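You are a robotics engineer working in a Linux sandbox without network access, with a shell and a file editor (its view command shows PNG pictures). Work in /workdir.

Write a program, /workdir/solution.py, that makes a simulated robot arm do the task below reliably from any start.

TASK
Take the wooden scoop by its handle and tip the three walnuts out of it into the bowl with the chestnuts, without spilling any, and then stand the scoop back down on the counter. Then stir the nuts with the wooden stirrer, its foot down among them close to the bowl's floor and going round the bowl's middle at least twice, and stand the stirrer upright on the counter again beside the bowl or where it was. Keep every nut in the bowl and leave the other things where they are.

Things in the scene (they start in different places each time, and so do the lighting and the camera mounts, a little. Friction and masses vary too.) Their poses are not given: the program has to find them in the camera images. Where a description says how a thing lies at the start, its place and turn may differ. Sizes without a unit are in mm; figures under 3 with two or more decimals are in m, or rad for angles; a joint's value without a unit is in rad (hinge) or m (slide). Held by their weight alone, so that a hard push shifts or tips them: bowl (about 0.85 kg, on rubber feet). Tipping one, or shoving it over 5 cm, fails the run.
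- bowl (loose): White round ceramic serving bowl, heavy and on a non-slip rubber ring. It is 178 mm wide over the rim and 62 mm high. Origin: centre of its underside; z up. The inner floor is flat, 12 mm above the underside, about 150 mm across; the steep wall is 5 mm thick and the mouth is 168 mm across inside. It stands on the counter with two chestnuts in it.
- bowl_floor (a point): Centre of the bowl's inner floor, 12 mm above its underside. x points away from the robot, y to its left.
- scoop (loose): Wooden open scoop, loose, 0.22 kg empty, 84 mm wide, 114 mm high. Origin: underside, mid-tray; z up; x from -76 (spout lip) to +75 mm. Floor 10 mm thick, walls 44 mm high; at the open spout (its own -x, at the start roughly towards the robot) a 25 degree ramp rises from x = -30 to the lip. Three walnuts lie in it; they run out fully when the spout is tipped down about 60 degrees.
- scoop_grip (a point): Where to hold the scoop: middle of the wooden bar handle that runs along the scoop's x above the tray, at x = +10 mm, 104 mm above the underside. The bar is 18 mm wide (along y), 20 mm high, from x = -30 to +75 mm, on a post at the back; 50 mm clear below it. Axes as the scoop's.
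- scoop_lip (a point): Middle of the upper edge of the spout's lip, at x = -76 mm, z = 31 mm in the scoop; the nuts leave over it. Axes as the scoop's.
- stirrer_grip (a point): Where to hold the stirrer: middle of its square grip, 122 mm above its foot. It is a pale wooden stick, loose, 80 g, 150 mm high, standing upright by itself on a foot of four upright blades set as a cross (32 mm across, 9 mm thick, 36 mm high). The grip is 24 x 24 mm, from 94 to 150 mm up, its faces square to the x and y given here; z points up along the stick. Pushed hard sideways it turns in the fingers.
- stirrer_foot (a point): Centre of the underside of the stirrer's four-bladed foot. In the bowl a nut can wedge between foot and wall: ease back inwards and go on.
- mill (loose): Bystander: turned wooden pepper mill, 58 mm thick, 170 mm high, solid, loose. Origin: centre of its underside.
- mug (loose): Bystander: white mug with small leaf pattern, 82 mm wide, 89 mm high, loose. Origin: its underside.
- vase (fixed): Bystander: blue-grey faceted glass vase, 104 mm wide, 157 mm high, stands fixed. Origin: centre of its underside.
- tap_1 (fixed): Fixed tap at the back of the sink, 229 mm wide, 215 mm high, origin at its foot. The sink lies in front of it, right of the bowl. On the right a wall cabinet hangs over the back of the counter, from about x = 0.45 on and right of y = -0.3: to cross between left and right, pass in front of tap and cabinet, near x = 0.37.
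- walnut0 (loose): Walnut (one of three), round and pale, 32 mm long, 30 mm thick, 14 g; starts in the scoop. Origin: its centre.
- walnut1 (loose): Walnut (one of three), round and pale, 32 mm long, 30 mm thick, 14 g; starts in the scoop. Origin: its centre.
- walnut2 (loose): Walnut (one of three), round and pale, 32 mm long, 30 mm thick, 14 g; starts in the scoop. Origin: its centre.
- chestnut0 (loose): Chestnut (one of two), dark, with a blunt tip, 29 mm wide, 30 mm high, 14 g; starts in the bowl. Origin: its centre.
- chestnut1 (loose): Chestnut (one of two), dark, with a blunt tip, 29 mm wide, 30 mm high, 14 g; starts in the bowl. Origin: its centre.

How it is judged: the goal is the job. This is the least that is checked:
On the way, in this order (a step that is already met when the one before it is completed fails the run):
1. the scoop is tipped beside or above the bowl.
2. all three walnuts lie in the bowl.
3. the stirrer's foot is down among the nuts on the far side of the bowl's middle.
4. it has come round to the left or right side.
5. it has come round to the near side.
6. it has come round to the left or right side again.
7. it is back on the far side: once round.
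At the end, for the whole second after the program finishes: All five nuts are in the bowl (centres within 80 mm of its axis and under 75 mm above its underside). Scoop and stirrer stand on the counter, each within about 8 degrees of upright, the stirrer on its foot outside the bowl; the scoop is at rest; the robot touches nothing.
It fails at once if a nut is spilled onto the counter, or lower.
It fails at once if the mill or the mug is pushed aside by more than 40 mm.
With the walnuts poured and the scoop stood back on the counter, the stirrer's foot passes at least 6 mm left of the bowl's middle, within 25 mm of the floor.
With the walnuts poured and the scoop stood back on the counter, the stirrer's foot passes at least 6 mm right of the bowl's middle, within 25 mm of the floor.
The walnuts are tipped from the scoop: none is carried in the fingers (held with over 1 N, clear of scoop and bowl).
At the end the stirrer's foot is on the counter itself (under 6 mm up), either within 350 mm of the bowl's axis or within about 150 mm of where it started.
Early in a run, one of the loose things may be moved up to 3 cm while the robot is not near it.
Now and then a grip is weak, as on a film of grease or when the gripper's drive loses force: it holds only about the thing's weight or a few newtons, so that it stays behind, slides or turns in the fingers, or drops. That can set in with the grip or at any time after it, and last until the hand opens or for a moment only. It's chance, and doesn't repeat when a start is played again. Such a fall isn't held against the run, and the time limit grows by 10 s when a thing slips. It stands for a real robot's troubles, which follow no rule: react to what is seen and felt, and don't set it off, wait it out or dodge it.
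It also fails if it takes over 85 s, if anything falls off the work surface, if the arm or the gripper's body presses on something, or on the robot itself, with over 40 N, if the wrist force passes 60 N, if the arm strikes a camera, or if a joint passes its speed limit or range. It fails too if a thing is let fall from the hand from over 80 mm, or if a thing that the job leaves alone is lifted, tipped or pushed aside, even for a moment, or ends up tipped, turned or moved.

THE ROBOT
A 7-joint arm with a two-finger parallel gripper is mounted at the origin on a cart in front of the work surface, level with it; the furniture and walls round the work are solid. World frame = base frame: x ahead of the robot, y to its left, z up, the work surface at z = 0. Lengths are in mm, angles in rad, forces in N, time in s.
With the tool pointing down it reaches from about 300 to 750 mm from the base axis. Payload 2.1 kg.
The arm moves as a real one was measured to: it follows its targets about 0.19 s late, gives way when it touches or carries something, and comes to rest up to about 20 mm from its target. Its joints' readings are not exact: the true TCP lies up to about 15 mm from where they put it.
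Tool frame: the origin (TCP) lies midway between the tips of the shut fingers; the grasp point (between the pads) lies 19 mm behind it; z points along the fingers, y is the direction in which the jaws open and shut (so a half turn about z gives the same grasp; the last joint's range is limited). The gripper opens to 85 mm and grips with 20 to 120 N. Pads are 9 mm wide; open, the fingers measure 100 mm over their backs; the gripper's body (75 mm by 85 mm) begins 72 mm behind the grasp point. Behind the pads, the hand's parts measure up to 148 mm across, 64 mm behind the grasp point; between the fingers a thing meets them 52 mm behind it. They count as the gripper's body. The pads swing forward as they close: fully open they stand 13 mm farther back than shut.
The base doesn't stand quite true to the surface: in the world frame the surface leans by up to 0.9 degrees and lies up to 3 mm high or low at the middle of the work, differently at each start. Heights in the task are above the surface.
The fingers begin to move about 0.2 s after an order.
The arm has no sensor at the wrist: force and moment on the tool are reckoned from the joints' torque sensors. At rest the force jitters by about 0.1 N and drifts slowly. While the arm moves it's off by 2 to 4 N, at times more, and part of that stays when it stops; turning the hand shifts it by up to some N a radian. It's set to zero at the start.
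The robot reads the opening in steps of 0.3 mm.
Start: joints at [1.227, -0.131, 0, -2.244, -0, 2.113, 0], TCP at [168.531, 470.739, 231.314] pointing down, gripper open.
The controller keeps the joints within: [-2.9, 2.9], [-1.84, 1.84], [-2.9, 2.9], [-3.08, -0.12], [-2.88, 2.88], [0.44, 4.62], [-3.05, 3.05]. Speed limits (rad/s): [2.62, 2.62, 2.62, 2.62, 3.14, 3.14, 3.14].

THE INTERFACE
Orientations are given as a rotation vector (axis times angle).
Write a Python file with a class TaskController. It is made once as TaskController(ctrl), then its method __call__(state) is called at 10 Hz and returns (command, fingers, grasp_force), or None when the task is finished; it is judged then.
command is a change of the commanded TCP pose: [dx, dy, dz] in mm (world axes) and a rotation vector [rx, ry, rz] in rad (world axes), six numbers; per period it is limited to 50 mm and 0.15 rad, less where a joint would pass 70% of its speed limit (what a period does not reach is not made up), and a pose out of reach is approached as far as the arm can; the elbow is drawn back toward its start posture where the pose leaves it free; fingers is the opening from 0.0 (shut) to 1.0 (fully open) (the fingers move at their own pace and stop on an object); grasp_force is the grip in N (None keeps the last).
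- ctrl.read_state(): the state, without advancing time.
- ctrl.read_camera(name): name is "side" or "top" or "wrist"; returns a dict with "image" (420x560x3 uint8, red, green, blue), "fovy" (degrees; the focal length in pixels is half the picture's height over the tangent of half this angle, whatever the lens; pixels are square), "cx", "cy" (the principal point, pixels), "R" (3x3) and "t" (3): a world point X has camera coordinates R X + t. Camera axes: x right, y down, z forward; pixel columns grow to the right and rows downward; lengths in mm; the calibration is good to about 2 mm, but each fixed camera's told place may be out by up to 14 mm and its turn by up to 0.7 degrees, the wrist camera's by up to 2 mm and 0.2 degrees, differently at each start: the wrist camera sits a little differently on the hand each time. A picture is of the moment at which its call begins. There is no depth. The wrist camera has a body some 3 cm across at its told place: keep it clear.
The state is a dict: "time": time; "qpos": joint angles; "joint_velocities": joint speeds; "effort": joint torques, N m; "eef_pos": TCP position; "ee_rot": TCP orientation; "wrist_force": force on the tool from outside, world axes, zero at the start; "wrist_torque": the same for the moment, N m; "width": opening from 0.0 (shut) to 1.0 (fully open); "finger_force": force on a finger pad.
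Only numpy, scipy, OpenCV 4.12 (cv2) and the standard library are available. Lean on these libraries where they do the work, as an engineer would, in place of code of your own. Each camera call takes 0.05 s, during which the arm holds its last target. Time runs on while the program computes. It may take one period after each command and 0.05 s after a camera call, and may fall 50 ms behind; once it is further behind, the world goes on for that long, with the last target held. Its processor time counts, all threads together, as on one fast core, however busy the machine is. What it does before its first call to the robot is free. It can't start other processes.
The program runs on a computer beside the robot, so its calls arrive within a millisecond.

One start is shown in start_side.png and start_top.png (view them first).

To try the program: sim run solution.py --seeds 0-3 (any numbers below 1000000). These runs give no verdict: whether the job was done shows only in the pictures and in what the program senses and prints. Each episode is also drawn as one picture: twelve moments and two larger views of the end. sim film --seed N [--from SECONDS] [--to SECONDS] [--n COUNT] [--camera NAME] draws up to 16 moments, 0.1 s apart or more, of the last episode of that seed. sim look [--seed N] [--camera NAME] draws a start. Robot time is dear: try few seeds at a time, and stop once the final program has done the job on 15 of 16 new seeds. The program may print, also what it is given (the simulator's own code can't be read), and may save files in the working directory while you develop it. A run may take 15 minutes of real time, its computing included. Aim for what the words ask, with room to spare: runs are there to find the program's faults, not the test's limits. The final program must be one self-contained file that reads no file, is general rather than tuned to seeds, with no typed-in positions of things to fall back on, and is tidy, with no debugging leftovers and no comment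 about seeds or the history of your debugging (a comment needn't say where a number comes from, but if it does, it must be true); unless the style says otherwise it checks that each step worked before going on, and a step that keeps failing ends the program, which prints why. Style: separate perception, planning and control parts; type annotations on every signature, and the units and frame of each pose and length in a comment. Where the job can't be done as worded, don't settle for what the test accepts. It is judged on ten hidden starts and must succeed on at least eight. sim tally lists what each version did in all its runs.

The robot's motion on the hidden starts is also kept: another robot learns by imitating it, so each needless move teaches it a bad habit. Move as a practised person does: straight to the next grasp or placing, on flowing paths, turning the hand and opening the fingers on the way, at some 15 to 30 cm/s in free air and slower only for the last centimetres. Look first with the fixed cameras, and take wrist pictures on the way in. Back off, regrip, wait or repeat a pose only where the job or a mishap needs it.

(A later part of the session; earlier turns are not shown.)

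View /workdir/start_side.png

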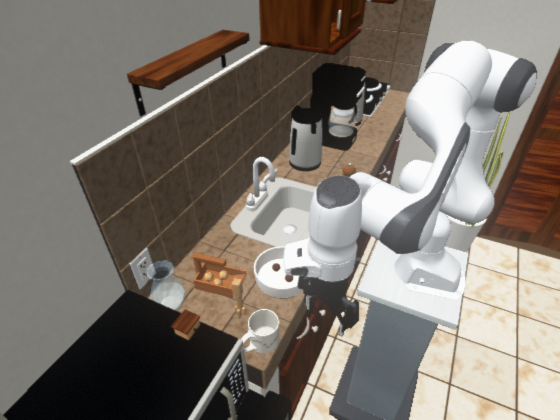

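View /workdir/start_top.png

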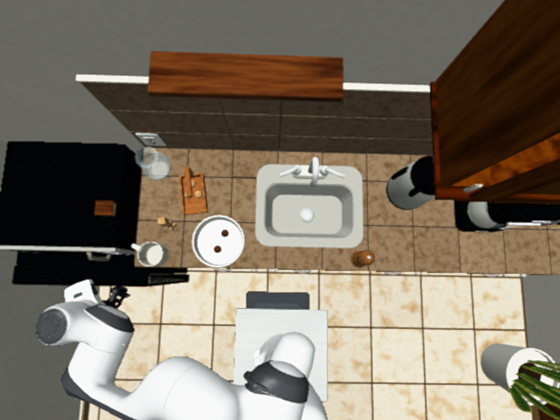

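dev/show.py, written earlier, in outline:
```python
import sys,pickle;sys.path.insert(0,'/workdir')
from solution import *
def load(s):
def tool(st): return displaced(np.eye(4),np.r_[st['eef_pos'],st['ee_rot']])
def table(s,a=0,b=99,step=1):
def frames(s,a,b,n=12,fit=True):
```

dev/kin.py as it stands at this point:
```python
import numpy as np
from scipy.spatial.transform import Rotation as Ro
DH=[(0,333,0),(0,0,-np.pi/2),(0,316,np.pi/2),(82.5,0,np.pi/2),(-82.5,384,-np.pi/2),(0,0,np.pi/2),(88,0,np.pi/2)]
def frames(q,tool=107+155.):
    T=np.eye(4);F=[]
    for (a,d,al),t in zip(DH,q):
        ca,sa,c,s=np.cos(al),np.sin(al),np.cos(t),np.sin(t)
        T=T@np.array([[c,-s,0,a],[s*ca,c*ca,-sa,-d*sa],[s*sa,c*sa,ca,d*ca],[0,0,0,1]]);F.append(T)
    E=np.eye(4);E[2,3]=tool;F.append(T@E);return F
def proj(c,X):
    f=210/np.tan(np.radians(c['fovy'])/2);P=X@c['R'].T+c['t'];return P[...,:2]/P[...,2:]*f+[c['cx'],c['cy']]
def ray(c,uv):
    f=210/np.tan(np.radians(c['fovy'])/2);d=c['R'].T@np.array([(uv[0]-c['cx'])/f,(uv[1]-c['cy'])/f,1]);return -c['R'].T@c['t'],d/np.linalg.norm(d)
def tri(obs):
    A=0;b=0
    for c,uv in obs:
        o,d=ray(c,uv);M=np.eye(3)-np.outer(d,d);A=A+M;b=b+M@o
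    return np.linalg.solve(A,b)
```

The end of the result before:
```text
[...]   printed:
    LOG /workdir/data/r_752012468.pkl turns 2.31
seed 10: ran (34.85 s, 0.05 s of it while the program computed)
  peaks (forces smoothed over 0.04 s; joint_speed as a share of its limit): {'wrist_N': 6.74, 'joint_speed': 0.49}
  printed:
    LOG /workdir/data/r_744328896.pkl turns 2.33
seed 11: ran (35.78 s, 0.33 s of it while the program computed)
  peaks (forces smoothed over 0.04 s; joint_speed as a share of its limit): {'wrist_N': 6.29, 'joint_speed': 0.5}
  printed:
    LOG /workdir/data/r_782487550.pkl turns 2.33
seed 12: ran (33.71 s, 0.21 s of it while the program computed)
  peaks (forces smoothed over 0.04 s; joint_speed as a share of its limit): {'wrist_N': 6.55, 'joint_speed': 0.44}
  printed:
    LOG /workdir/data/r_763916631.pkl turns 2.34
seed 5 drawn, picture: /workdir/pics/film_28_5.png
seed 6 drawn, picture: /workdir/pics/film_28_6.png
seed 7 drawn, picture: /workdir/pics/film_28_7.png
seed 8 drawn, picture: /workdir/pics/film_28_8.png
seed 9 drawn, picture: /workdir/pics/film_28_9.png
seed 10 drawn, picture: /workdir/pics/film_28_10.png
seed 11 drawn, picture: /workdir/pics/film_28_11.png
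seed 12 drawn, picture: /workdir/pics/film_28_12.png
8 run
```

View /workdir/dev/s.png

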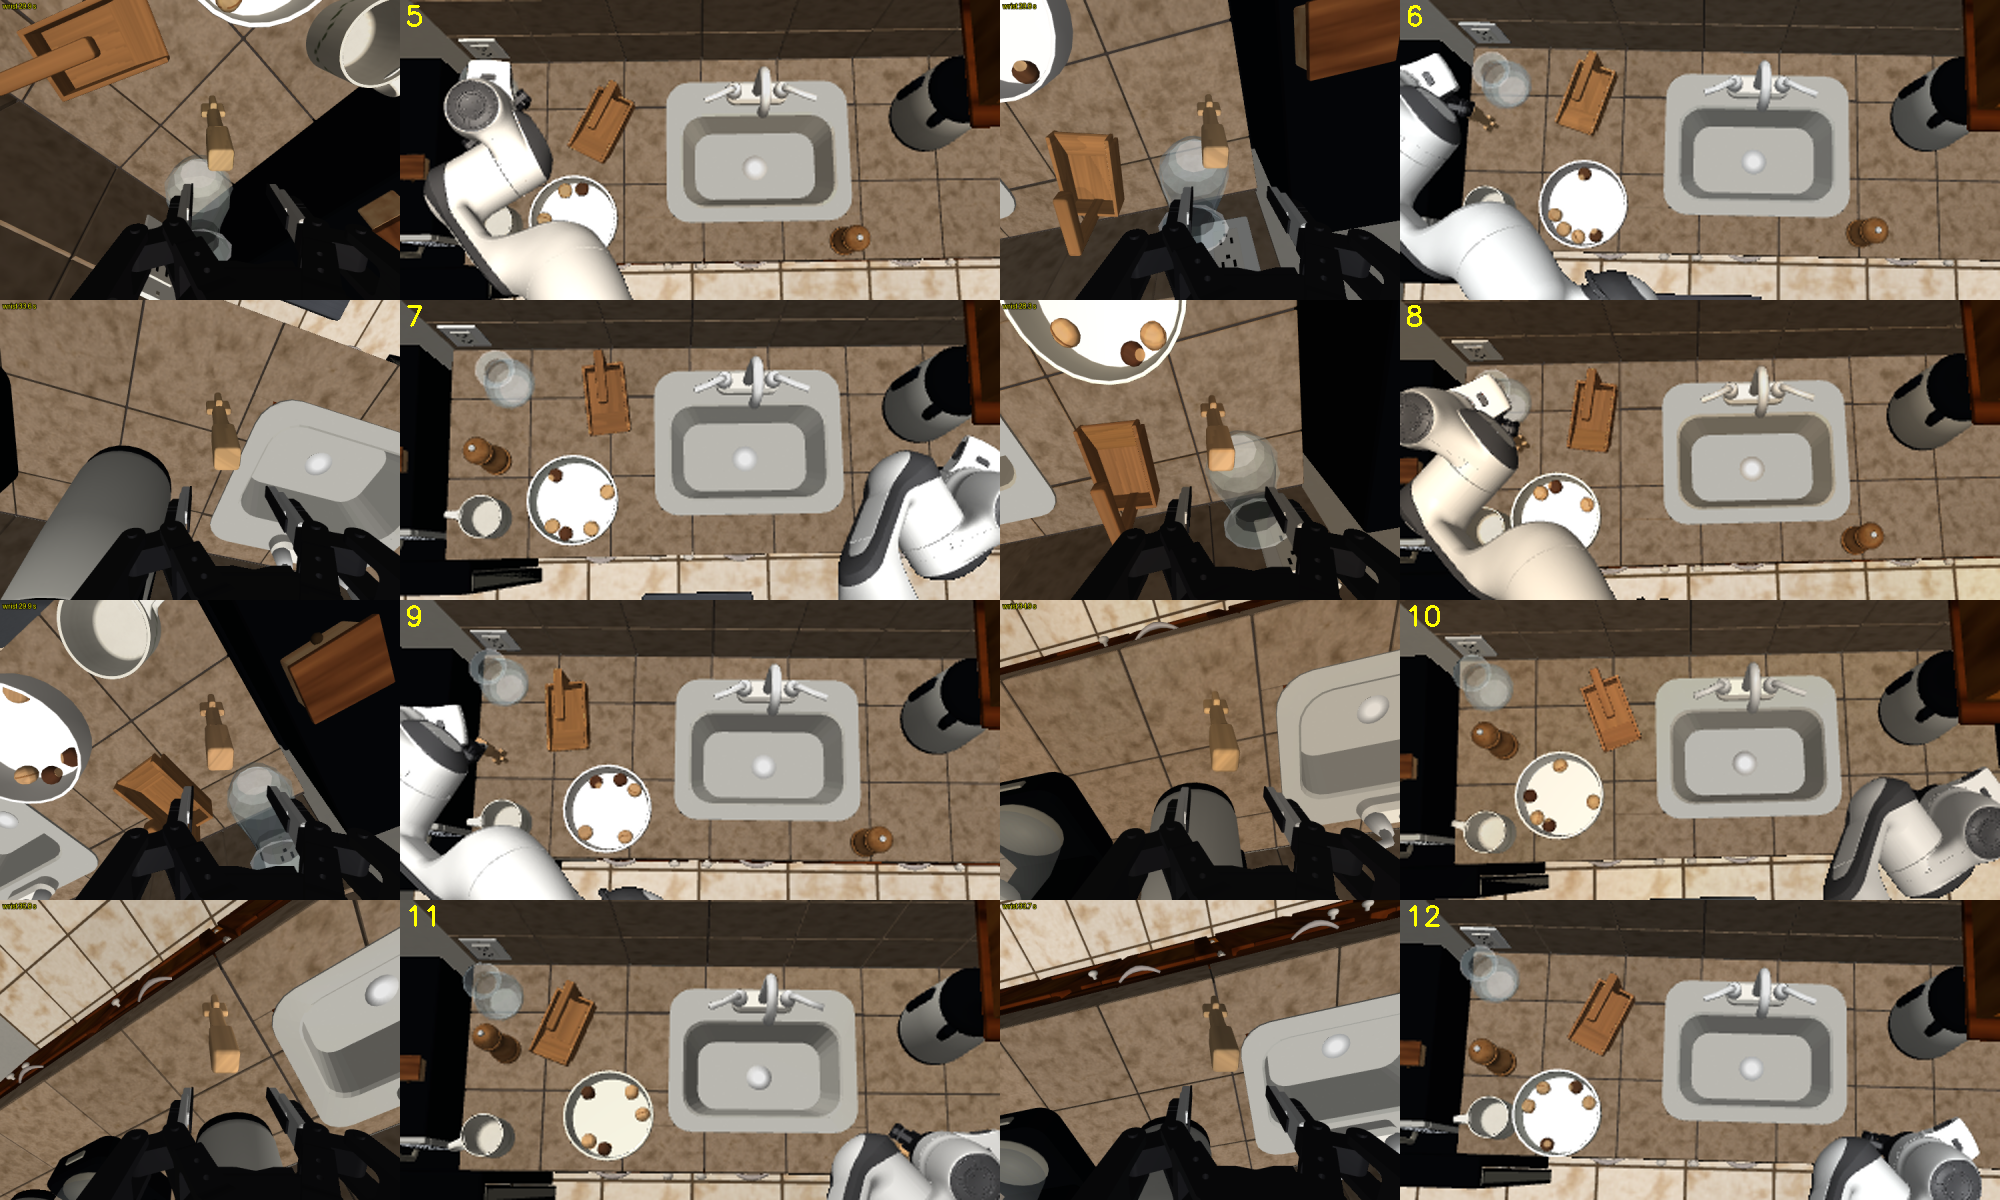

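```bash
cd /workdir; cat > dev/an.py <<'E'
import sys;sys.path.insert(0,'/workdir/dev')
from show import *
from kin import frames as fk
def boxd(p,lo,hi): return norm(np.maximum(0,np.maximum(np.array(lo)-p,p-np.array(hi))))
def summary(s):
    log,im=load(s)
    C=[e for e in log if e['ph'].endswith('circle') and e['inh'] is not None]
    out=f'{s}: '
    if len(C)>12:
        P=np.array([(tool(e['st'])@e['inh']-e['bowl'])[:3,3] for e in C[10:]]);r=np.hypot(*P[:,:2].T);F=np.array([e['st']['wrist_force'] for e in C])
        out+='r %.0f..%.0f (%.0f) z %.0f..%.0f dF %.1f Fz %.1f |'%(r.min(),r.max(),r.mean(),P[:,2].min()-12,P[:,2].max()-12,np.linalg.norm(F[:,:2]-np.median(F[:,:2],0),axis=1).max(),F[:,2].max())
    cab=wall=shelf=999
    for e in log:
        F=fk(e['st']['qpos'],298.4);S=[(transform(F[6],np.array([0,0,z])),r) for z,r in((-35,48),(60,48))]+[(transform(F[6],np.array([45,45,80.])),35),(transform(F[4],np.array([0,75,0.])),55),(transform(F[4],np.array([0,0,0.])),55)]
        for p,r in S:
            cab=min(cab,boxd(p,(457,-999,507),(999,-353,1500))-r);wall=min(wall,725-p[0]-r);shelf=min(shelf,boxd(p,(650,-200,600),(999,300,640))-r)
    out+=' cab %.0f wall %.0f shelf %.0f |'%(cab,wall,shelf)
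    H=[e for e in log if e['inh'] is not None];out+=' minpad %.0f'%min(e['st']['finger_force'] for e in H[1:])
    for nm,sh in(('scoop',SCOOP),('stirrer',STIRRER)):
        D=[];miss=0;sup=[];first=None
        for n,st,c,h in im:
            if h and h[0]==nm:
                T=tool(st);v=View(c);r=locate_held(v,sh,T,h[1]);first=h[1] if first is None else first
                if r is None: miss+=1;continue
                A=make_pose(sh.anchor);t=twist_between(first@A,r@A);D.append((norm(t[:3]),np.degrees(norm(t[3:]))));sup.append(fit_outline(v,sh.cue(v.rgb),sh,T@r,np.eye(6)*1e-3,(3,)).support)
        if D: out+=f' | {nm} at {transform(first,sh.anchor)} drift {np.max(D,0)} miss {miss} sup {min(sup):.2f}'
    print(out)
def speed(seeds):
    im=np.full((200*len(seeds),1800,3),255,'u1')
    for k,s in enumerate(seeds):
        log,_=load(s);t=np.array([e['st']['time'] for e in log]);P=np.array([e['st']['eef_pos'] for e in log]);v=np.linalg.norm(np.diff(P,axis=0),axis=1)/np.diff(t)
        for y in (0,100,200,300): cv2.line(im,(0,200*k+190-y//2),(1800,200*k+190-y//2),(220,220,220))
        cv2.polylines(im,[np.c_[t[1:]*48,200*k+190-v/2].astype('i4')],0,(200,0,0));cv2.polylines(im,[np.c_[t*48,200*k+190-P[:,2]/2].astype('i4')],0,(0,160,0))
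        cv2.polylines(im,[np.c_[t*48,200*k+190-np.array([e['st']['width'] for e in log])*85].astype('i4')],0,(0,0,220))
    cv2.imwrite('/workdir/dev/s.png',im)
if __name__=='__main__':
    S=sys.argv[1:]
    for s in S: summary(s)
    speed(S[:5])
E
OMP_NUM_THREADS=1 python3 dev/an.py 5 7 9 10 11 6 8 12
```

View /workdir/dev/s.png

```text
5: r 24..40 (34) z 6..15 dF 2.0 Fz 1.9 | cab 495 wall 86 shelf 60 | minpad 98 | scoop at [ -2.3  -0.2 -20.2] drift [1.6 1.9] miss 0 sup 0.91 | stirrer at [ -0.3   1.2 -20.3] drift [3.0 0.9] miss 0 sup 0.82
7: r 26..43 (33) z 2..13 dF 2.3 Fz 2.1 | cab 45 wall 26 shelf 43 | minpad 20 | scoop at [ -1.6   0.6 -20.1] drift [3.8 1.0] miss 0 sup 0.90 | stirrer at [  1.1   0.9 -20.4] drift [3.7 1.0] miss 0 sup 0.80
9: r 28..40 (34) z 3..14 dF 1.7 Fz -0.6 | cab 463 wall 50 shelf 60 | minpad 98 | scoop at [ -2.1  -0.5 -20.8] drift [1.0 0.5] miss 0 sup 0.88 | stirrer at [ -1.1  -0.5 -17.8] drift [3.5 1.0] miss 0 sup 0.71
10: r 28..43 (34) z 3..13 dF 2.6 Fz 0.2 | cab 67 wall 31 shelf 51 | minpad 98 | scoop at [ -2.2   1.5 -20.7] drift [1.1 1.1] miss 0 sup 0.95 | stirrer at [ -0.2   1.5 -23.7] drift [2.2 1.6] miss 0 sup 0.78
11: r 27..46 (35) z 2..12 dF 2.2 Fz 1.0 | cab 117 wall 74 shelf 57 | minpad 98 | scoop at [ -2.3  -0.6 -21.5] drift [1.1 1.0] miss 0 sup 0.87 | stirrer at [ -2.6  -0.1 -27.2] drift [3.7 1.1] miss 0 sup 0.75
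6: r 26..43 (33) z 4..14 dF 2.1 Fz 1.3 | cab 481 wall 42 shelf 33 | minpad 15 | scoop at [ -2.1  -0.4 -19.8] drift [3.3 1.1] miss 0 sup 0.87 | stirrer at [ -4.4   1.0 -18.4] drift [8.1 1.7] miss 0 sup 0.75
8: r 30..39 (34) z 3..14 dF 2.2 Fz -0.3 | cab 506 wall 42 shelf 39 | minpad 20 | scoop at [ -1.9   0.9 -20.7] drift [2.9 1.0] miss 0 sup 0.91 | stirrer at [ -1.6   1.0 -18.0] drift [2.2 1.1] miss 0 sup 0.83
12: r 27..51 (36) z 1..12 dF 3.4 Fz 0.4 | cab 116 wall 80 shelf 61 | minpad 13 | scoop at [ -1.7   0.4 -19.6] drift [3.2 1.6] miss 0 sup 0.91 | stirrer at [  1.1   0.6 -18.5] drift [3.0 1.0] miss 0 sup 0.76
```

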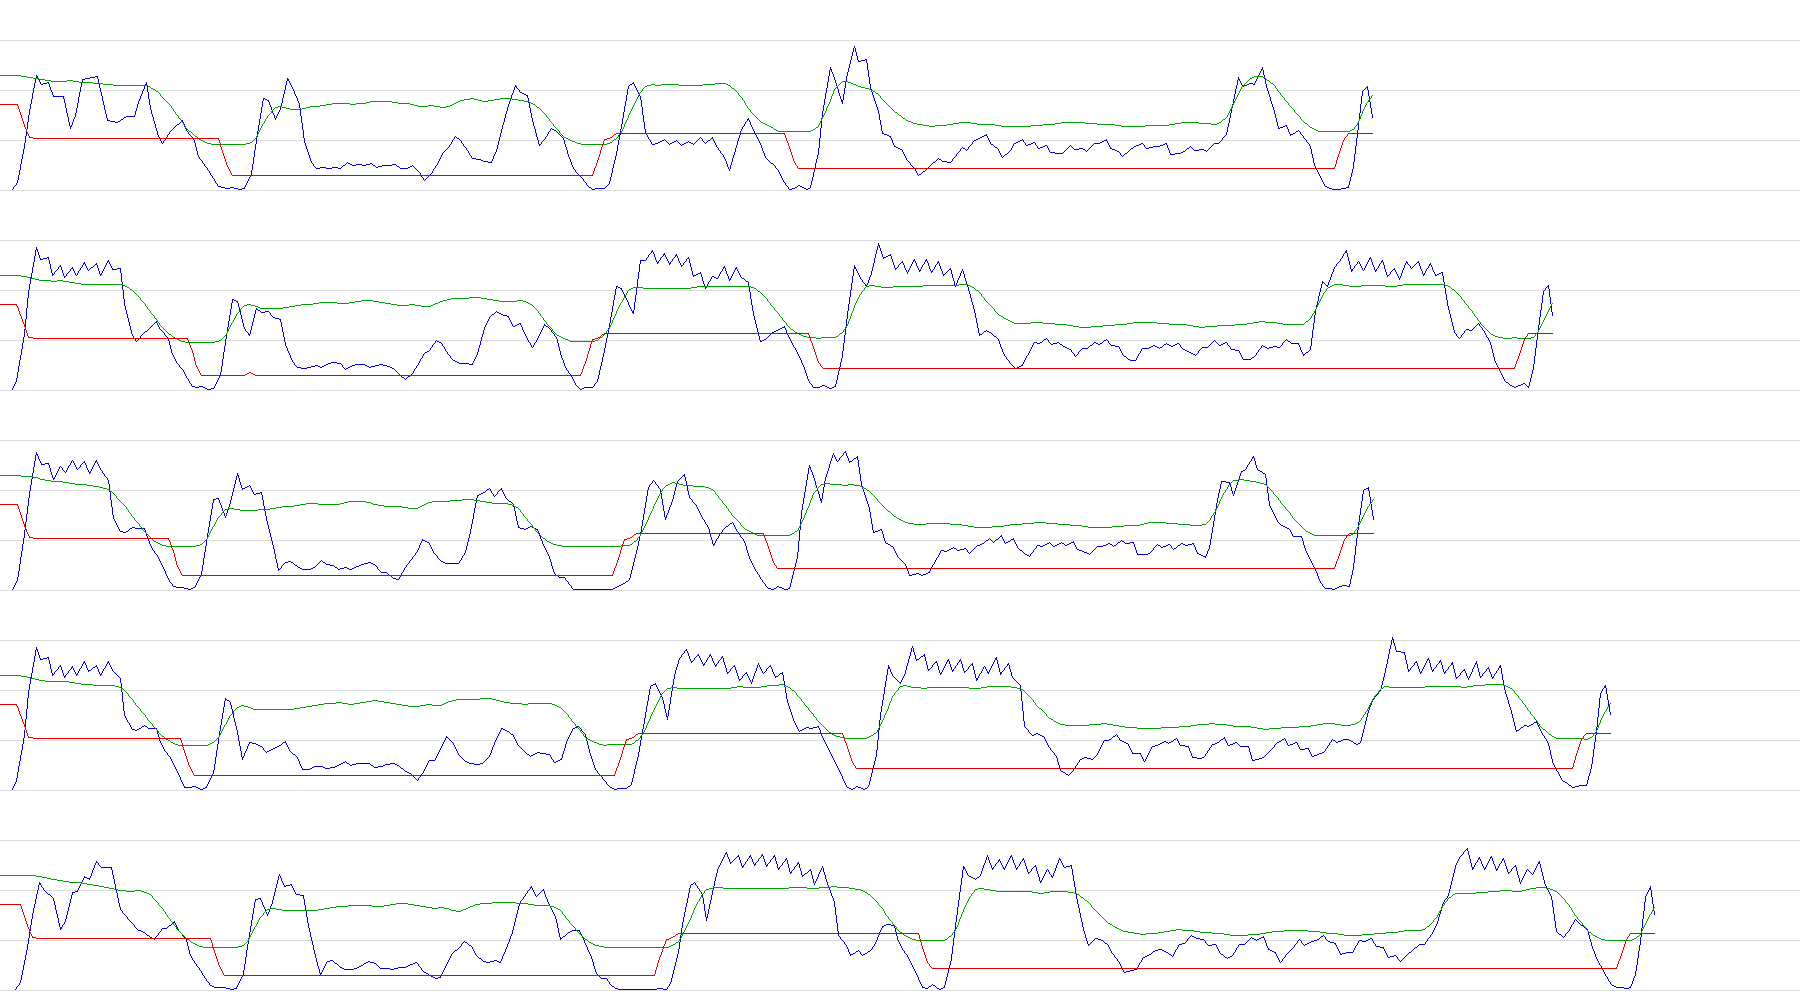

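```bash
cd /workdir; OMP_NUM_THREADS=1 python3 dev/show.py "
for s in (6,7,8,12):
    log,_=load(s);T=[e['st']['time'] for e in log if e['inh'] is not None and e['st']['finger_force']<60];print(s,T);table(s,T[0]-.2,T[0]+.4)
table(9,11.3,13);table(11,12.2,14)
held(6,15,29);held(11,19,22)
table(12,21,28,2)
table(5,0,3)
"
```

```text
6 [4.6667]
 4.57 pour/carry/travel        [631.6 260.2  93.7] off [0.2 2.0 0.2] F [ 0.7 -3.3  2.1] w14.6 f98 qd0.0 c0 obj [619.4 264.2   9.1] tilt 1
 4.67 pour/carry/travel        [631.6 260.3  93.7] off [-0.1  1.7  1.2] F [ 0.7 -3.8 -2.5] w17.4 f15 qd0.0 c24 obj [619.4 264.4   9.2] tilt 1
 4.82 pour/carry/travel        [633.2 261.5  99.0] off [-0.3  1.4  2.1] F [ 0.3 -3.2 -4.4] w14.2 f101 qd0.1 c0 obj [621.5 265.8  14.4] tilt 1
 4.92 pour/carry/travel        [634.0 262.5 108.2] off [-0.5  1.2  3.5] F [ 0.4 -3.2 -5.4] w14.2 f101 qd0.3 c26 obj [622.6 267.0  23.5] tilt 1
 5.07 pour/carry/travel        [632.9 263.0 134.2] off [-0.7  1.0  4.4] F [ 0.6 -2.9 -2.6] w14.2 f101 qd0.3 c0 obj [621.6 267.7  49.6] tilt 1
7 [5.2]
 5.10 pour/carry/travel        [619.7 199.8 168.8] off [-1.6  0.5  5.2] F [ 0.1 -1.4 -0.6] w14.6 f98 qd0.6 c0 obj [609.6 200.5  84.3] tilt 2
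 5.20 pour/carry/travel        [609.0 200.1 170.5] off [-2.2  0.4  5.3] F [-0.4 -1.8 -0.9] w17.1 f20 qd0.9 c29 obj [598.5 201.4  86.1] tilt 2
 5.35 pour/carry/travel        [584.9 200.8 166.0] off [-2.4  0.3  5.4] F [-1.1 -2.3 -2.8] w14.2 f101 qd0.8 c0 obj [573.0 202.7  81.8] tilt 1
 5.45 pour/carry/travel        [569.7 201.5 163.8] off [-2.8  0.1  5.7] F [ 0.6 -1.2 -3.4] w14.2 f101 qd1.0 c24 obj [557.0 203.9  79.6] tilt 0
 5.60 pour/carry/travel        [546.0 201.6 162.1] off [-2.9  0.0  5.9] F [-2.0 -1.9 -3.5] w14.2 f101 qd0.8 c0 obj [532.8 205.0  78.1] tilt 1
8 [4.6]
 4.50 pour/carry/travel        [624.1 241.2  89.0] off [0.0 1.9 0.5] F [-0.3  4.9  1.3] w14.6 f98 qd0.0 c1 obj [611.6 241.7   5.4] tilt 1
 4.60 pour/carry/travel        [624.1 241.1  89.2] off [-0.3  1.5  1.6] F [-0.5  4.8 -2.6] w17.1 f20 qd0.0 c21 obj [611.7 241.7   5.5] tilt 1
 4.75 pour/carry/travel        [625.9 242.1  94.9] off [-0.6  1.4  2.4] F [-0.6  5.9 -4.3] w14.2 f101 qd0.1 c0 obj [614.2 242.9  11.1] tilt 1
 4.85 pour/carry/travel        [626.8 243.3 104.7] off [-0.8  1.1  3.8] F [-0.2  6.0 -5.6] w14.2 f101 qd0.3 c17 obj [615.3 244.3  20.9] tilt 1
 5.00 pour/carry/travel        [625.2 245.2 131.3] off [-1.0  0.9  4.6] F [-0.7  6.0 -2.2] w14.2 f101 qd0.3 c0 obj [613.7 246.6  47.5] tilt 1
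12 [4.7583]
 4.66 pour/carry/travel        [600.0 224.2  92.0] off [0.3 2.2 0.0] F [-1.9  1.9  0.8] w14.6 f99 qd0.0 c0 obj [590.2 228.0   7.2] tilt 2
 4.76 pour/carry/travel        [599.9 224.5  92.1] off [-0.0  2.0  0.9] F [-1.0  2.2 -2.6] w17.4 f13 qd0.0 c19 obj [590.1 228.4   7.2] tilt 2
 4.91 pour/carry/travel        [601.6 225.9  97.7] off [-0.2  1.8  1.8] F [-1.9  1.3 -4.7] w14.2 f101 qd0.1 c0 obj [592.4 230.3  12.8] tilt 2
 5.01 pour/carry/travel        [602.4 227.0 106.8] off [-0.4  1.5  3.2] F [-1.3  1.3 -4.8] w14.2 f101 qd0.3 c24 obj [593.4 231.6  21.9] tilt 2
 5.16 pour/carry/travel        [601.0 229.1 132.7] off [-0.7  1.3  4.2] F [-0.3  2.0 -2.4] w14.2 f101 qd0.3 c0 obj [592.0 233.9  47.8] tilt 2
11.31 ur/return_scoop/put_down [605.6 326.5 104.8] off [5.5 4.3 8.1] F [-2.2 -1.9 -3.0] w14.9 f98 qd0.1 c14 obj [592.9 323.4  21.2] tilt 2
11.46 ur/return_scoop/put_down [606.1 327.1  95.2] off [5.4 4.7 8.0] F [-1.8 -1.8 -3.4] w14.9 f98 qd0.1 c0 obj [593.3 324.1  11.6] tilt 1
11.56 ur/return_scoop/put_down [606.2 327.6  91.9] off [5.4 4.7 8.0] F [-1.8 -2.3 -3.5] w14.9 f98 qd0.1 c0 obj [593.3 324.7   8.3] tilt 1
11.66 ur/return_scoop/put_down [606.5 328.3  89.6] off [5.4 4.7 8.0] F [-2.0 -2.5 -3.3] w14.9 f98 qd0.1 c1 obj [593.5 325.7   6.0] tilt 1
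11.76 ur/return_scoop/put_down [606.8 328.7  87.2] off [5.4 4.7 8.0] F [-2.4 -2.5 -3.8] w14.9 f98 qd0.1 c0 obj [593.8 326.2   3.6] tilt 1
11.86 ur/return_scoop/put_down [607.6 329.0  86.6] off [5.4 4.7 8.0] F [-2.8 -2.6 -1.4] w14.9 f98 qd0.0 c0 obj [594.8 326.7   2.9] tilt 1
11.96 ur/return_scoop/put_down [607.6 328.9  86.5] off [5.4 4.7 8.0] F [-2.7 -2.8 -1.2] w14.9 f98 qd0.0 c1 obj [594.8 326.7   2.9] tilt 1
12.06 ur/return_scoop/put_down [607.6 329.0  86.5] off [5.4 4.7 8.0] F [-2.7 -3.0 -1.3] w14.9 f98 qd0.0 c0 obj [594.7 326.8   2.9] tilt 1
12.16 ur/return_scoop/put_down [607.6 329.0  86.5] off [5.4 4.7 8.0] F [-2.7 -2.9 -1.0] w14.9 f98 qd0.0 c0 obj [594.7 326.8   2.9] tilt 1
12.26 ur/return_scoop/put_down [607.6 329.1  86.5] off [5.4 4.7 8.0] F [-2.6 -3.0 -1.0] w14.9 f98 qd0.0 c0 obj [594.7 326.9   2.9] tilt 1
12.36 ur/return_scoop/put_down [607.7 329.0  86.6] off [5.4 4.7 8.0] F [-2.7 -2.9 -0.7] w14.9 f98 qd0.0 c0 obj [594.7 326.9   2.9] tilt 1
12.46 ur/return_scoop/put_down [607.6 329.1  86.5] off [5.4 4.7 8.0] F [-2.7 -3.0 -0.6] w14.9 f98 qd0.0 c0 obj [594.7 327.0   2.9] tilt 1
12.56 t_down/let_go/wait_until [607.6 329.1  86.5] off [5.4 4.7 8.0] F [-2.6 -3.1 -0.5] w14.9 f98 qd0.0 c0 
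12.66 t_down/let_go/wait_until [607.6 329.1  86.5] off [5.4 4.7 8.0] F [-2.7 -3.1 -0.3] w14.9 f98 qd0.0 c0 
12.76 t_down/let_go/wait_until [607.7 329.2  86.6] off [5.4 4.7 8.0] F [-2.3 -2.8 -2.3] w14.9 f98 qd0.0 c0 
12.86 take/travel              [607.9 329.7  87.0] off [4.8 4.5 7.6] F [-2.2 -2.8 -1.4] w28.2 f0 qd0.0 c8 
12.32 ur/return_scoop/put_down [604.8 309.4  92.7] off [4.5 4.8 6.9] F [-0.4  0.4 -2.3] w14.9 f98 qd0.1 c0 obj [594.4 312.8   9.6] tilt 2
12.43 ur/return_scoop/put_down [605.1 309.9  89.4] off [4.5 4.8 6.9] F [-0.3  0.5 -1.6] w14.9 f98 qd0.1 c0 obj [594.7 313.5   6.3] tilt 2
12.53 ur/return_scoop/put_down [605.7 310.8  87.2] off [4.5 4.8 6.9] F [-0.7  0.8 -1.9] w14.9 f98 qd0.1 c1 obj [595.3 314.5   4.2] tilt 2
12.62 ur/return_scoop/put_down [606.2 311.1  85.0] off [4.5 4.8 6.9] F [-1.6  0.5  0.8] w14.9 f98 qd0.1 c1 obj [595.9 315.0   2.0] tilt 2
12.72 ur/return_scoop/put_down [607.1 311.5  84.8] off [4.5 4.8 6.9] F [-1.1  0.4 -0.3] w14.9 f98 qd0.0 c1 obj [597.1 315.6   1.7] tilt 2
12.82 ur/return_scoop/put_down [607.4 311.6  84.7] off [4.5 4.8 6.9] F [-1.0  0.3 -0.2] w14.9 f98 qd0.0 c0 obj [597.5 315.6   1.7] tilt 2
12.93 ur/return_scoop/put_down [607.5 311.6  84.8] off [4.5 4.8 6.9] F [-1.1  0.4 -0.3] w14.9 f98 qd0.0 c0 obj [597.6 315.7   1.7] tilt 2
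13.03 ur/return_scoop/put_down [607.5 311.6  84.8] off [4.5 4.8 6.9] F [-1.1  0.5 -0.2] w14.9 f98 qd0.0 c0 obj [597.5 315.7   1.7] tilt 2
13.12 ur/return_scoop/put_down [607.5 311.6  84.8] off [4.5 4.8 6.9] F [-1.1  0.5 -0.2] w14.9 f98 qd0.0 c0 obj [597.6 315.7   1.7] tilt 2
13.22 ur/return_scoop/put_down [607.5 311.6  84.8] off [4.5 4.8 6.9] F [-1.1  0.5 -0.3] w14.9 f98 qd0.0 c0 obj [597.6 315.7   1.7] tilt 2
13.32 ur/return_scoop/put_down [607.5 311.6  84.8] off [4.5 4.8 6.9] F [-1.0  0.5 -0.3] w14.9 f98 qd0.0 c0 obj [597.6 315.7   1.7] tilt 2
13.43 t_down/let_go/wait_until [607.5 311.6  84.8] off [4.5 4.8 6.9] F [-1.1  0.5 -0.3] w14.9 f98 qd0.0 c0 
13.53 t_down/let_go/wait_until [607.5 311.6  84.8] off [4.5 4.8 6.9] F [-1.1  0.5 -0.2] w14.9 f98 qd0.0 c0 
13.62 t_down/let_go/wait_until [607.5 311.6  84.7] off [4.5 4.8 6.9] F [-1.2  0.4 -0.3] w14.9 f98 qd0.0 c0 
13.72 take/travel              [607.6 311.6  84.9] off [3.7 4.4 6.7] F [-0.5  0.6 -0.5] w28.2 f0 qd0.0 c10 
13.88 take/travel              [607.7 311.5  85.0] off [2.8 4.0 6.4] F [-0.7  0.7 -0.9] w50.6 f0 qd0.0 c1 
13.97 take/travel              [608.1 311.7  86.2] off [1.9 3.6 6.6] F [-0.4  0.5 -1.6] w51.9 f0 qd0.0 c9 
15.97 stirrer [ -4.6   1.1 -18.6] [0.0 0.1 0.1] vis 0.88 sup 0.78 
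16.22 stirrer [ -4.5   1.0 -18.5] [ 0.0 -0.1 -0.0] vis 0.88 sup 0.75 
16.47 stirrer [ -3.8   0.9 -17.6] [ 0.0 -0.3 -0.1] vis 0.88 sup 0.85 
16.72 stirrer [ -2.5   0.6 -15.7] [-0.2 -0.6 -0.0] vis 0.83 sup 0.87 
16.97 stirrer [ -1.7   0.4 -14.3] [-0.2 -0.9 -0.7] vis 0.83 sup 0.90 
17.22 stirrer [ -1.4   0.3 -14.0] [-0.4 -1.2 -0.3] vis 0.83 sup 0.92 
17.47 stirrer [ -2.0   0.6 -15.0] [-0.3 -0.7 -0.1] vis 0.80 sup 0.89 
17.72 stirrer [ -1.5   0.4 -14.2] [-0.2 -1.0 -0.5] vis 0.81 sup 0.88 
17.97 stirrer [ -0.9   0.1 -13.3] [-0.6 -1.0  0.0] vis 0.87 sup 0.80 
18.22 stirrer [ -1.3   0.3 -13.9] [0.0 0.2 0.0] vis 0.82 sup 0.88 
18.47 stirrer [ -2.7   0.7 -16.1] [0.1 0.8 0.5] vis 0.81 sup 0.90 
18.72 stirrer [ -1.6   0.4 -14.3] [-0.0  0.1  0.7] vis 0.82 sup 0.94 
18.97 stirrer [ -1.5   0.4 -14.3] [ 0.1  0.2 -0.0] vis 0.81 sup 0.90 
19.22 stirrer [ -1.7   0.4 -14.6] [0.1 0.3 0.2] vis 0.81 sup 0.89 
19.47 stirrer [ -1.7   0.5 -14.6] [0.1 0.2 0.3] vis 0.82 sup 0.86 
19.72 stirrer [ -1.7   0.4 -14.5] [0.0 0.3 0.5] vis 0.81 sup 0.89 
19.97 stirrer [ -1.4   0.3 -14.1] [-0.0  0.1  0.2] vis 0.82 sup 0.92 
20.22 stirrer [ -2.9   0.8 -16.3] [0.2 0.9 0.3] vis 0.80 sup 0.88 
20.47 stirrer [ -1.6   0.4 -14.4] [0.0 0.3 0.2] vis 0.82 sup 0.90 
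20.72 stirrer [ -0.2  -0.0 -12.3] [-0.3 -0.2  0.5] vis 0.88 sup 0.86 
20.97 stirrer [ -1.5   0.3 -14.1] [-0.0  0.1  0.3] vis 0.82 sup 0.90 
21.22 stirrer [ -1.8   0.4 -14.7] [0.1 0.3 0.2] vis 0.82 sup 0.90 
21.47 stirrer [ -1.4   0.4 -14.2] [-0.0  0.3  0.2] vis 0.82 sup 0.90 
21.72 stirrer [ -0.4  -0.0 -12.7] [-0.1 -0.4 -0.1] vis 0.85 sup 0.86 
21.97 stirrer [ -2.5   0.7 -15.8] [0.2 0.6 0.2] vis 0.80 sup 0.91 
22.22 stirrer [  0.1  -0.2 -11.7] [-0.2 -0.3  0.2] vis 0.85 sup 0.87 
22.47 stirrer [ -1.3   0.2 -13.9] [ 0.0  0.0 -0.1] vis 0.82 sup 0.88 
22.72 stirrer [ -2.3   0.5 -15.4] [0.0 0.6 0.5] vis 0.82 sup 0.80 
22.97 stirrer [ -2.0   0.6 -15.0] [ 0.2  0.4 -0.1] vis 0.82 sup 0.88 
23.22 stirrer [ -0.5   0.0 -12.8] [-0.1 -0.3  0.1] vis 0.87 sup 0.86 
23.47 stirrer [ -1.2   0.3 -13.9] [-0.1  0.0  0.4] vis 0.83 sup 0.87 
23.72 stirrer [ -2.3   0.6 -15.4] [0.1 0.6 0.1] vis 0.82 sup 0.89 
23.97 stirrer [ -1.8   0.5 -14.7] [-0.0  0.2  0.3] vis 0.81 sup 0.84 
24.22 stirrer [ -1.7   0.5 -14.7] [0.1 0.4 0.2] vis 0.80 sup 0.84 
24.47 stirrer [ -3.4   1.0 -17.0] [0.2 1.0 0.5] vis 0.80 sup 0.88 
24.72 stirrer [ -2.8   0.8 -16.0] [0.1 0.6 0.6] vis 0.80 sup 0.87 
24.97 stirrer [ -1.4   0.3 -14.2] [0.1 0.2 0.1] vis 0.81 sup 0.88 
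25.22 stirrer [ -1.4   0.3 -14.1] [-0.1  0.3  0.6] vis 0.83 sup 0.88 
25.47 stirrer [ -0.8   0.1 -13.2] [-0.1 -0.2  0.4] vis 0.85 sup 0.89 
25.72 stirrer [ -1.4   0.2 -14.1] [-0.1  0.1  0.5] vis 0.85 sup 0.90 
25.97 stirrer [ -2.5   0.6 -15.6] [ 0.2  0.5 -0.1] vis 0.83 sup 0.88 
26.22 stirrer [ -1.8   0.4 -14.7] [0.1 0.2 0.3] vis 0.83 sup 0.92 
26.47 stirrer [ -2.2   0.6 -15.2] [0.1 0.4 0.1] vis 0.85 sup 0.89 
26.72 stirrer [ -4.7   1.1 -18.9] [0.5 1.2 0.2] vis 0.88 sup 0.76 
26.97 stirrer [ -4.9   1.2 -19.1] [-0.0  0.1  0.1] vis 0.87 sup 0.75 
19.68 stirrer [ -1.1  -0.6 -25.4] [-0.1 -0.5 -0.3] vis 0.88 sup 0.80 
19.93 stirrer [ -3.8   0.3 -29.0] [0.0 0.4 0.1] vis 0.85 sup 0.80 
20.18 stirrer [ -2.4  -0.1 -27.3] [-0.0 -0.1 -0.1] vis 0.86 sup 0.79 
20.43 stirrer [ -3.5   0.3 -28.6] [0.0 0.5 0.5] vis 0.85 sup 0.83 
20.68 stirrer [ -1.6  -0.4 -25.9] [-0.2 -0.5  0.1] vis 0.87 sup 0.84 
20.93 stirrer [ -1.8  -0.3 -26.7] [-0.0 -0.2  0.1] vis 0.86 sup 0.81 
21.18 stirrer [ -1.5  -0.3 -26.4] [-0.0 -0.4 -0.2] vis 0.86 sup 0.81 
21.43 stirrer [ -4.0   0.5 -29.7] [0.1 0.8 0.2] vis 0.85 sup 0.80 
21.68 stirrer [ -2.7   0.1 -27.9] [ 0.0 -0.0  0.1] vis 0.85 sup 0.83 
21.93 stirrer [ -3.4   0.3 -28.6] [0.1 0.5 0.3] vis 0.84 sup 0.82 
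21.11 stir/circle              [371.3 315.4 129.3] off [1.2 3.9 0.8] F [-0.9  1.0 -1.3] w21.8 f98 qd0.3 c20 obj [368.1 315.1  25.7] tilt 0
21.36 stir/circle              [364.3 310.9 125.0] off [1.2 3.9 0.8] F [-0.8  2.4 -0.8] w21.8 f98 qd0.3 c20 obj [360.8 310.1  21.5] tilt 1
21.61 stir/circle              [366.7 293.4 124.9] off [1.2 3.9 0.8] F [-1.9  1.1 -1.3] w21.8 f98 qd0.3 c22 obj [364.1 292.3  21.3] tilt 1
21.86 stir/circle              [380.8 277.3 127.8] off [1.2 3.9 0.8] F [-1.4  1.2 -0.5] w21.8 f98 qd0.2 c21 obj [378.7 276.7  24.2] tilt 0
22.11 stir/circle              [398.1 278.0 132.0] off [1.2 3.9 0.8] F [-0.7  2.1 -1.0] w21.8 f98 qd0.2 c22 obj [397.6 277.6  28.4] tilt 1
22.36 stir/circle              [413.2 298.1 131.7] off [1.2 3.9 0.8] F [-1.6  1.8 -0.7] w21.8 f98 qd0.3 c19 obj [413.3 298.9  28.1] tilt 2
22.61 stir/circle              [412.7 325.5 128.1] off [1.2 3.9 0.8] F [-0.4  0.1 -1.8] w21.8 f98 qd0.2 c22 obj [412.2 327.2  24.5] tilt 2
22.86 stir/circle              [398.8 346.4 126.6] off [1.2 3.9 0.8] F [-1.4  1.3 -0.3] w21.8 f98 qd0.2 c20 obj [397.7 348.4  23.0] tilt 1
23.11 stir/circle              [382.1 358.9 124.7] off [1.2 3.9 0.8] F [-1.9  1.3 -0.3] w21.8 f98 qd0.2 c18 obj [380.6 360.6  21.1] tilt 1
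23.36 stir/circle              [365.0 350.1 121.6] off [1.2 3.9 0.8] F [-1.8  1.2 -0.4] w21.8 f98 qd0.3 c20 obj [363.0 350.4  18.0] tilt 0
23.61 stir/circle              [354.1 327.8 123.1] off [1.2 3.9 0.8] F [-1.1  2.0 -1.2] w21.8 f98 qd0.3 c19 obj [352.3 326.9  19.5] tilt 1
23.86 stir/circle              [353.3 301.8 125.3] off [1.2 3.9 0.8] F [-0.1  2.2 -2.4] w21.8 f98 qd0.2 c19 obj [351.6 299.9  21.7] tilt 1
24.11 stir/circle              [365.5 282.1 127.2] off [1.2 3.9 0.8] F [-0.1  1.6 -2.2] w21.8 f98 qd0.2 c22 obj [364.1 280.4  23.6] tilt 1
24.36 stir/circle              [379.6 272.6 129.8] off [1.2 3.9 0.8] F [-0.6  1.3 -0.8] w21.8 f98 qd0.1 c16 obj [378.4 271.8  26.1] tilt 1
24.61 stir/circle              [398.0 282.3 132.6] off [1.2 3.9 0.8] F [-0.7  0.9  0.1] w21.8 f98 qd0.3 c14 obj [397.5 282.4  29.0] tilt 1
24.86 stir/circle              [412.3 303.1 130.7] off [1.2 3.9 0.8] F [0.1 0.9 0.2] w21.8 f98 qd0.2 c21 obj [411.8 304.1  27.1] tilt 1
25.11 stir/circle              [411.0 328.8 127.7] off [1.2 3.9 0.8] F [-0.9  1.3 -0.6] w21.8 f98 qd0.2 c22 obj [410.4 330.6  24.1] tilt 2
25.36 stir/circle              [395.3 342.5 124.8] off [1.2 3.9 0.8] F [-2.8 -1.5 -1.6] w21.8 f98 qd0.2 c22 obj [393.7 343.1  21.2] tilt 1
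25.61 stir/circle              [378.7 352.1 122.1] off [1.2 3.9 0.8] F [-1.0  3.1 -0.9] w21.8 f98 qd0.1 c20 obj [376.5 352.3  18.4] tilt 0
25.86 stir/circle              [362.3 345.4 122.4] off [1.2 3.9 0.8] F [-2.2  3.9 -0.6] w21.8 f98 qd0.3 c20 obj [360.3 344.6  18.8] tilt 0
26.11 stir/circle              [354.1 321.4 124.3] off [1.2 3.9 0.8] F [-1.2  2.4 -0.3] w21.8 f98 qd0.2 c23 obj [352.7 319.3  20.7] tilt 1
26.36 stir/circle              [357.5 298.5 126.1] off [1.2 3.9 0.8] F [-1.3  0.7 -0.2] w21.8 f98 qd0.2 c24 obj [356.4 296.1  22.5] tilt 1
26.61 stir/circle              [369.4 283.7 127.3] off [1.2 3.9 0.8] F [-1.0  1.3  0.2] w21.8 f98 qd0.2 c23 obj [368.4 281.8  23.7] tilt 1
26.86 stir/circle              [382.8 275.9 130.0] off [1.2 3.9 0.8] F [-2.5  1.1 -0.6] w21.8 f98 qd0.1 c22 obj [382.2 274.6  26.4] tilt 1
27.11 stir/carry/travel        [399.9 286.7 132.6] off [2.9 4.2 0.2] F [-1.1  2.2 -1.8] w21.8 f98 qd0.3 c13 obj [399.8 286.5  28.9] tilt 1
27.36 stir/carry/travel        [417.0 301.3 141.8] off [2.7 4.3 1.0] F [-0.2  2.0 -2.6] w21.8 f98 qd0.4 c21 obj [417.6 301.8  38.2] tilt 2
27.61 stir/carry/travel        [424.3 300.8 178.8] off [1.6 3.4 2.4] F [-1.2  2.7 -0.6] w21.8 f98 qd0.4 c22 obj [424.3 300.5  75.2] tilt 1
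27.86 stir/carry/travel        [424.3 258.9 204.5] off [0.2 2.4 2.6] F [-1.2  3.1 -0.3] w21.8 f98 qd0.5 c20 obj [424.6 258.1 100.9] tilt 2
 0.00 take/travel              [168.4 470.4 228.3] off [-0.0 -0.0  0.0] F [0.0 0.0 0.0] w85.1 f0 qd0.0 c154 
 0.26 take/travel              [168.4 470.4 228.3] off [ 0.3 -0.2 -0.0] F [-0.1 -0.0 -0.1] w85.1 f0 qd0.0 c0 
 0.36 take/travel              [169.9 469.9 228.3] off [ 0.6 -0.5 -0.1] F [-0.5  0.6  0.2] w85.1 f0 qd0.1 c43 
 0.51 take/travel              [181.9 464.6 227.5] off [ 0.7 -0.6 -0.1] F [ 0.6  1.7 -0.3] w64.3 f0 qd0.1 c1 
 0.61 take/travel              [195.8 457.3 225.9] off [ 0.7 -0.8 -0.1] F [-0.9  0.6 -0.1] w52.2 f0 qd0.4 c37 
 0.76 take/travel              [225.9 441.3 222.4] off [ 0.7 -0.8 -0.0] F [ 1.2 -0.8  0.1] w51.9 f0 qd0.3 c0 
 0.86 take/travel              [244.3 430.9 220.7] off [ 0.6 -0.9  0.0] F [ 0.7 -1.0  0.4] w51.9 f0 qd0.4 c37 
 1.01 take/travel              [271.9 414.2 218.7] off [ 0.5 -0.9  0.1] F [ 2.0 -0.3  1.0] w51.9 f0 qd0.3 c1 
 1.11 take/travel              [287.8 404.2 218.0] off [ 0.4 -1.0  0.2] F [ 0.1 -1.4  1.2] w51.9 f0 qd0.4 c83 
 1.32 take/travel              [319.9 382.4 217.5] off [ 0.6 -1.1  0.1] F [ 2.0 -0.8 -0.4] w51.9 f0 qd0.2 c43 
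 1.47 take/travel              [335.2 371.8 218.0] off [ 1.0 -1.4  0.1] F [ 1.1 -1.3  0.2] w51.9 f0 qd0.3 c0 
 1.57 take/travel              [347.4 363.4 218.0] off [ 1.2 -1.4 -0.0] F [-0.2 -0.6  0.3] w51.9 f0 qd0.4 c47 
 1.72 take/travel              [374.0 343.9 215.6] off [ 1.3 -1.3 -0.0] F [ 1.3 -0.6 -0.3] w51.9 f0 qd0.3 c0 
 1.82 take/travel              [392.3 331.3 214.1] off [ 1.5 -1.2 -0.1] F [ 1.1 -0.6 -0.8] w51.9 f0 qd0.3 c74 
 2.02 take/travel              [433.3 307.7 212.6] off [ 1.8 -1.1 -0.1] F [ 2.3 -1.0 -0.4] w51.9 f0 qd0.2 c79 
 2.23 take/travel              [459.5 295.5 210.4] off [ 2.7 -1.1 -0.1] F [ 0.9 -0.1 -0.3] w51.9 f0 qd0.2 c76 
 2.44 take/travel              [484.6 282.7 209.4] off [ 3.5 -1.2 -0.1] F [ 1.9 -0.9  0.3] w51.9 f0 qd0.2 c64 
 2.64 take/travel              [510.2 268.1 208.8] off [ 4.2 -1.2 -0.1] F [ 2.7 -2.0 -0.4] w51.9 f0 qd0.2 c48 
 2.79 take/travel              [529.6 257.6 208.4] off [ 4.8 -1.2 -0.1] F [ 1.8 -1.3  0.6] w51.9 f0 qd0.3 c0 
 2.89 take/travel              [545.1 249.3 208.5] off [ 5.0 -1.0 -0.1] F [ 1.9 -1.0 -0.1] w51.9 f0 qd0.4 c54
```

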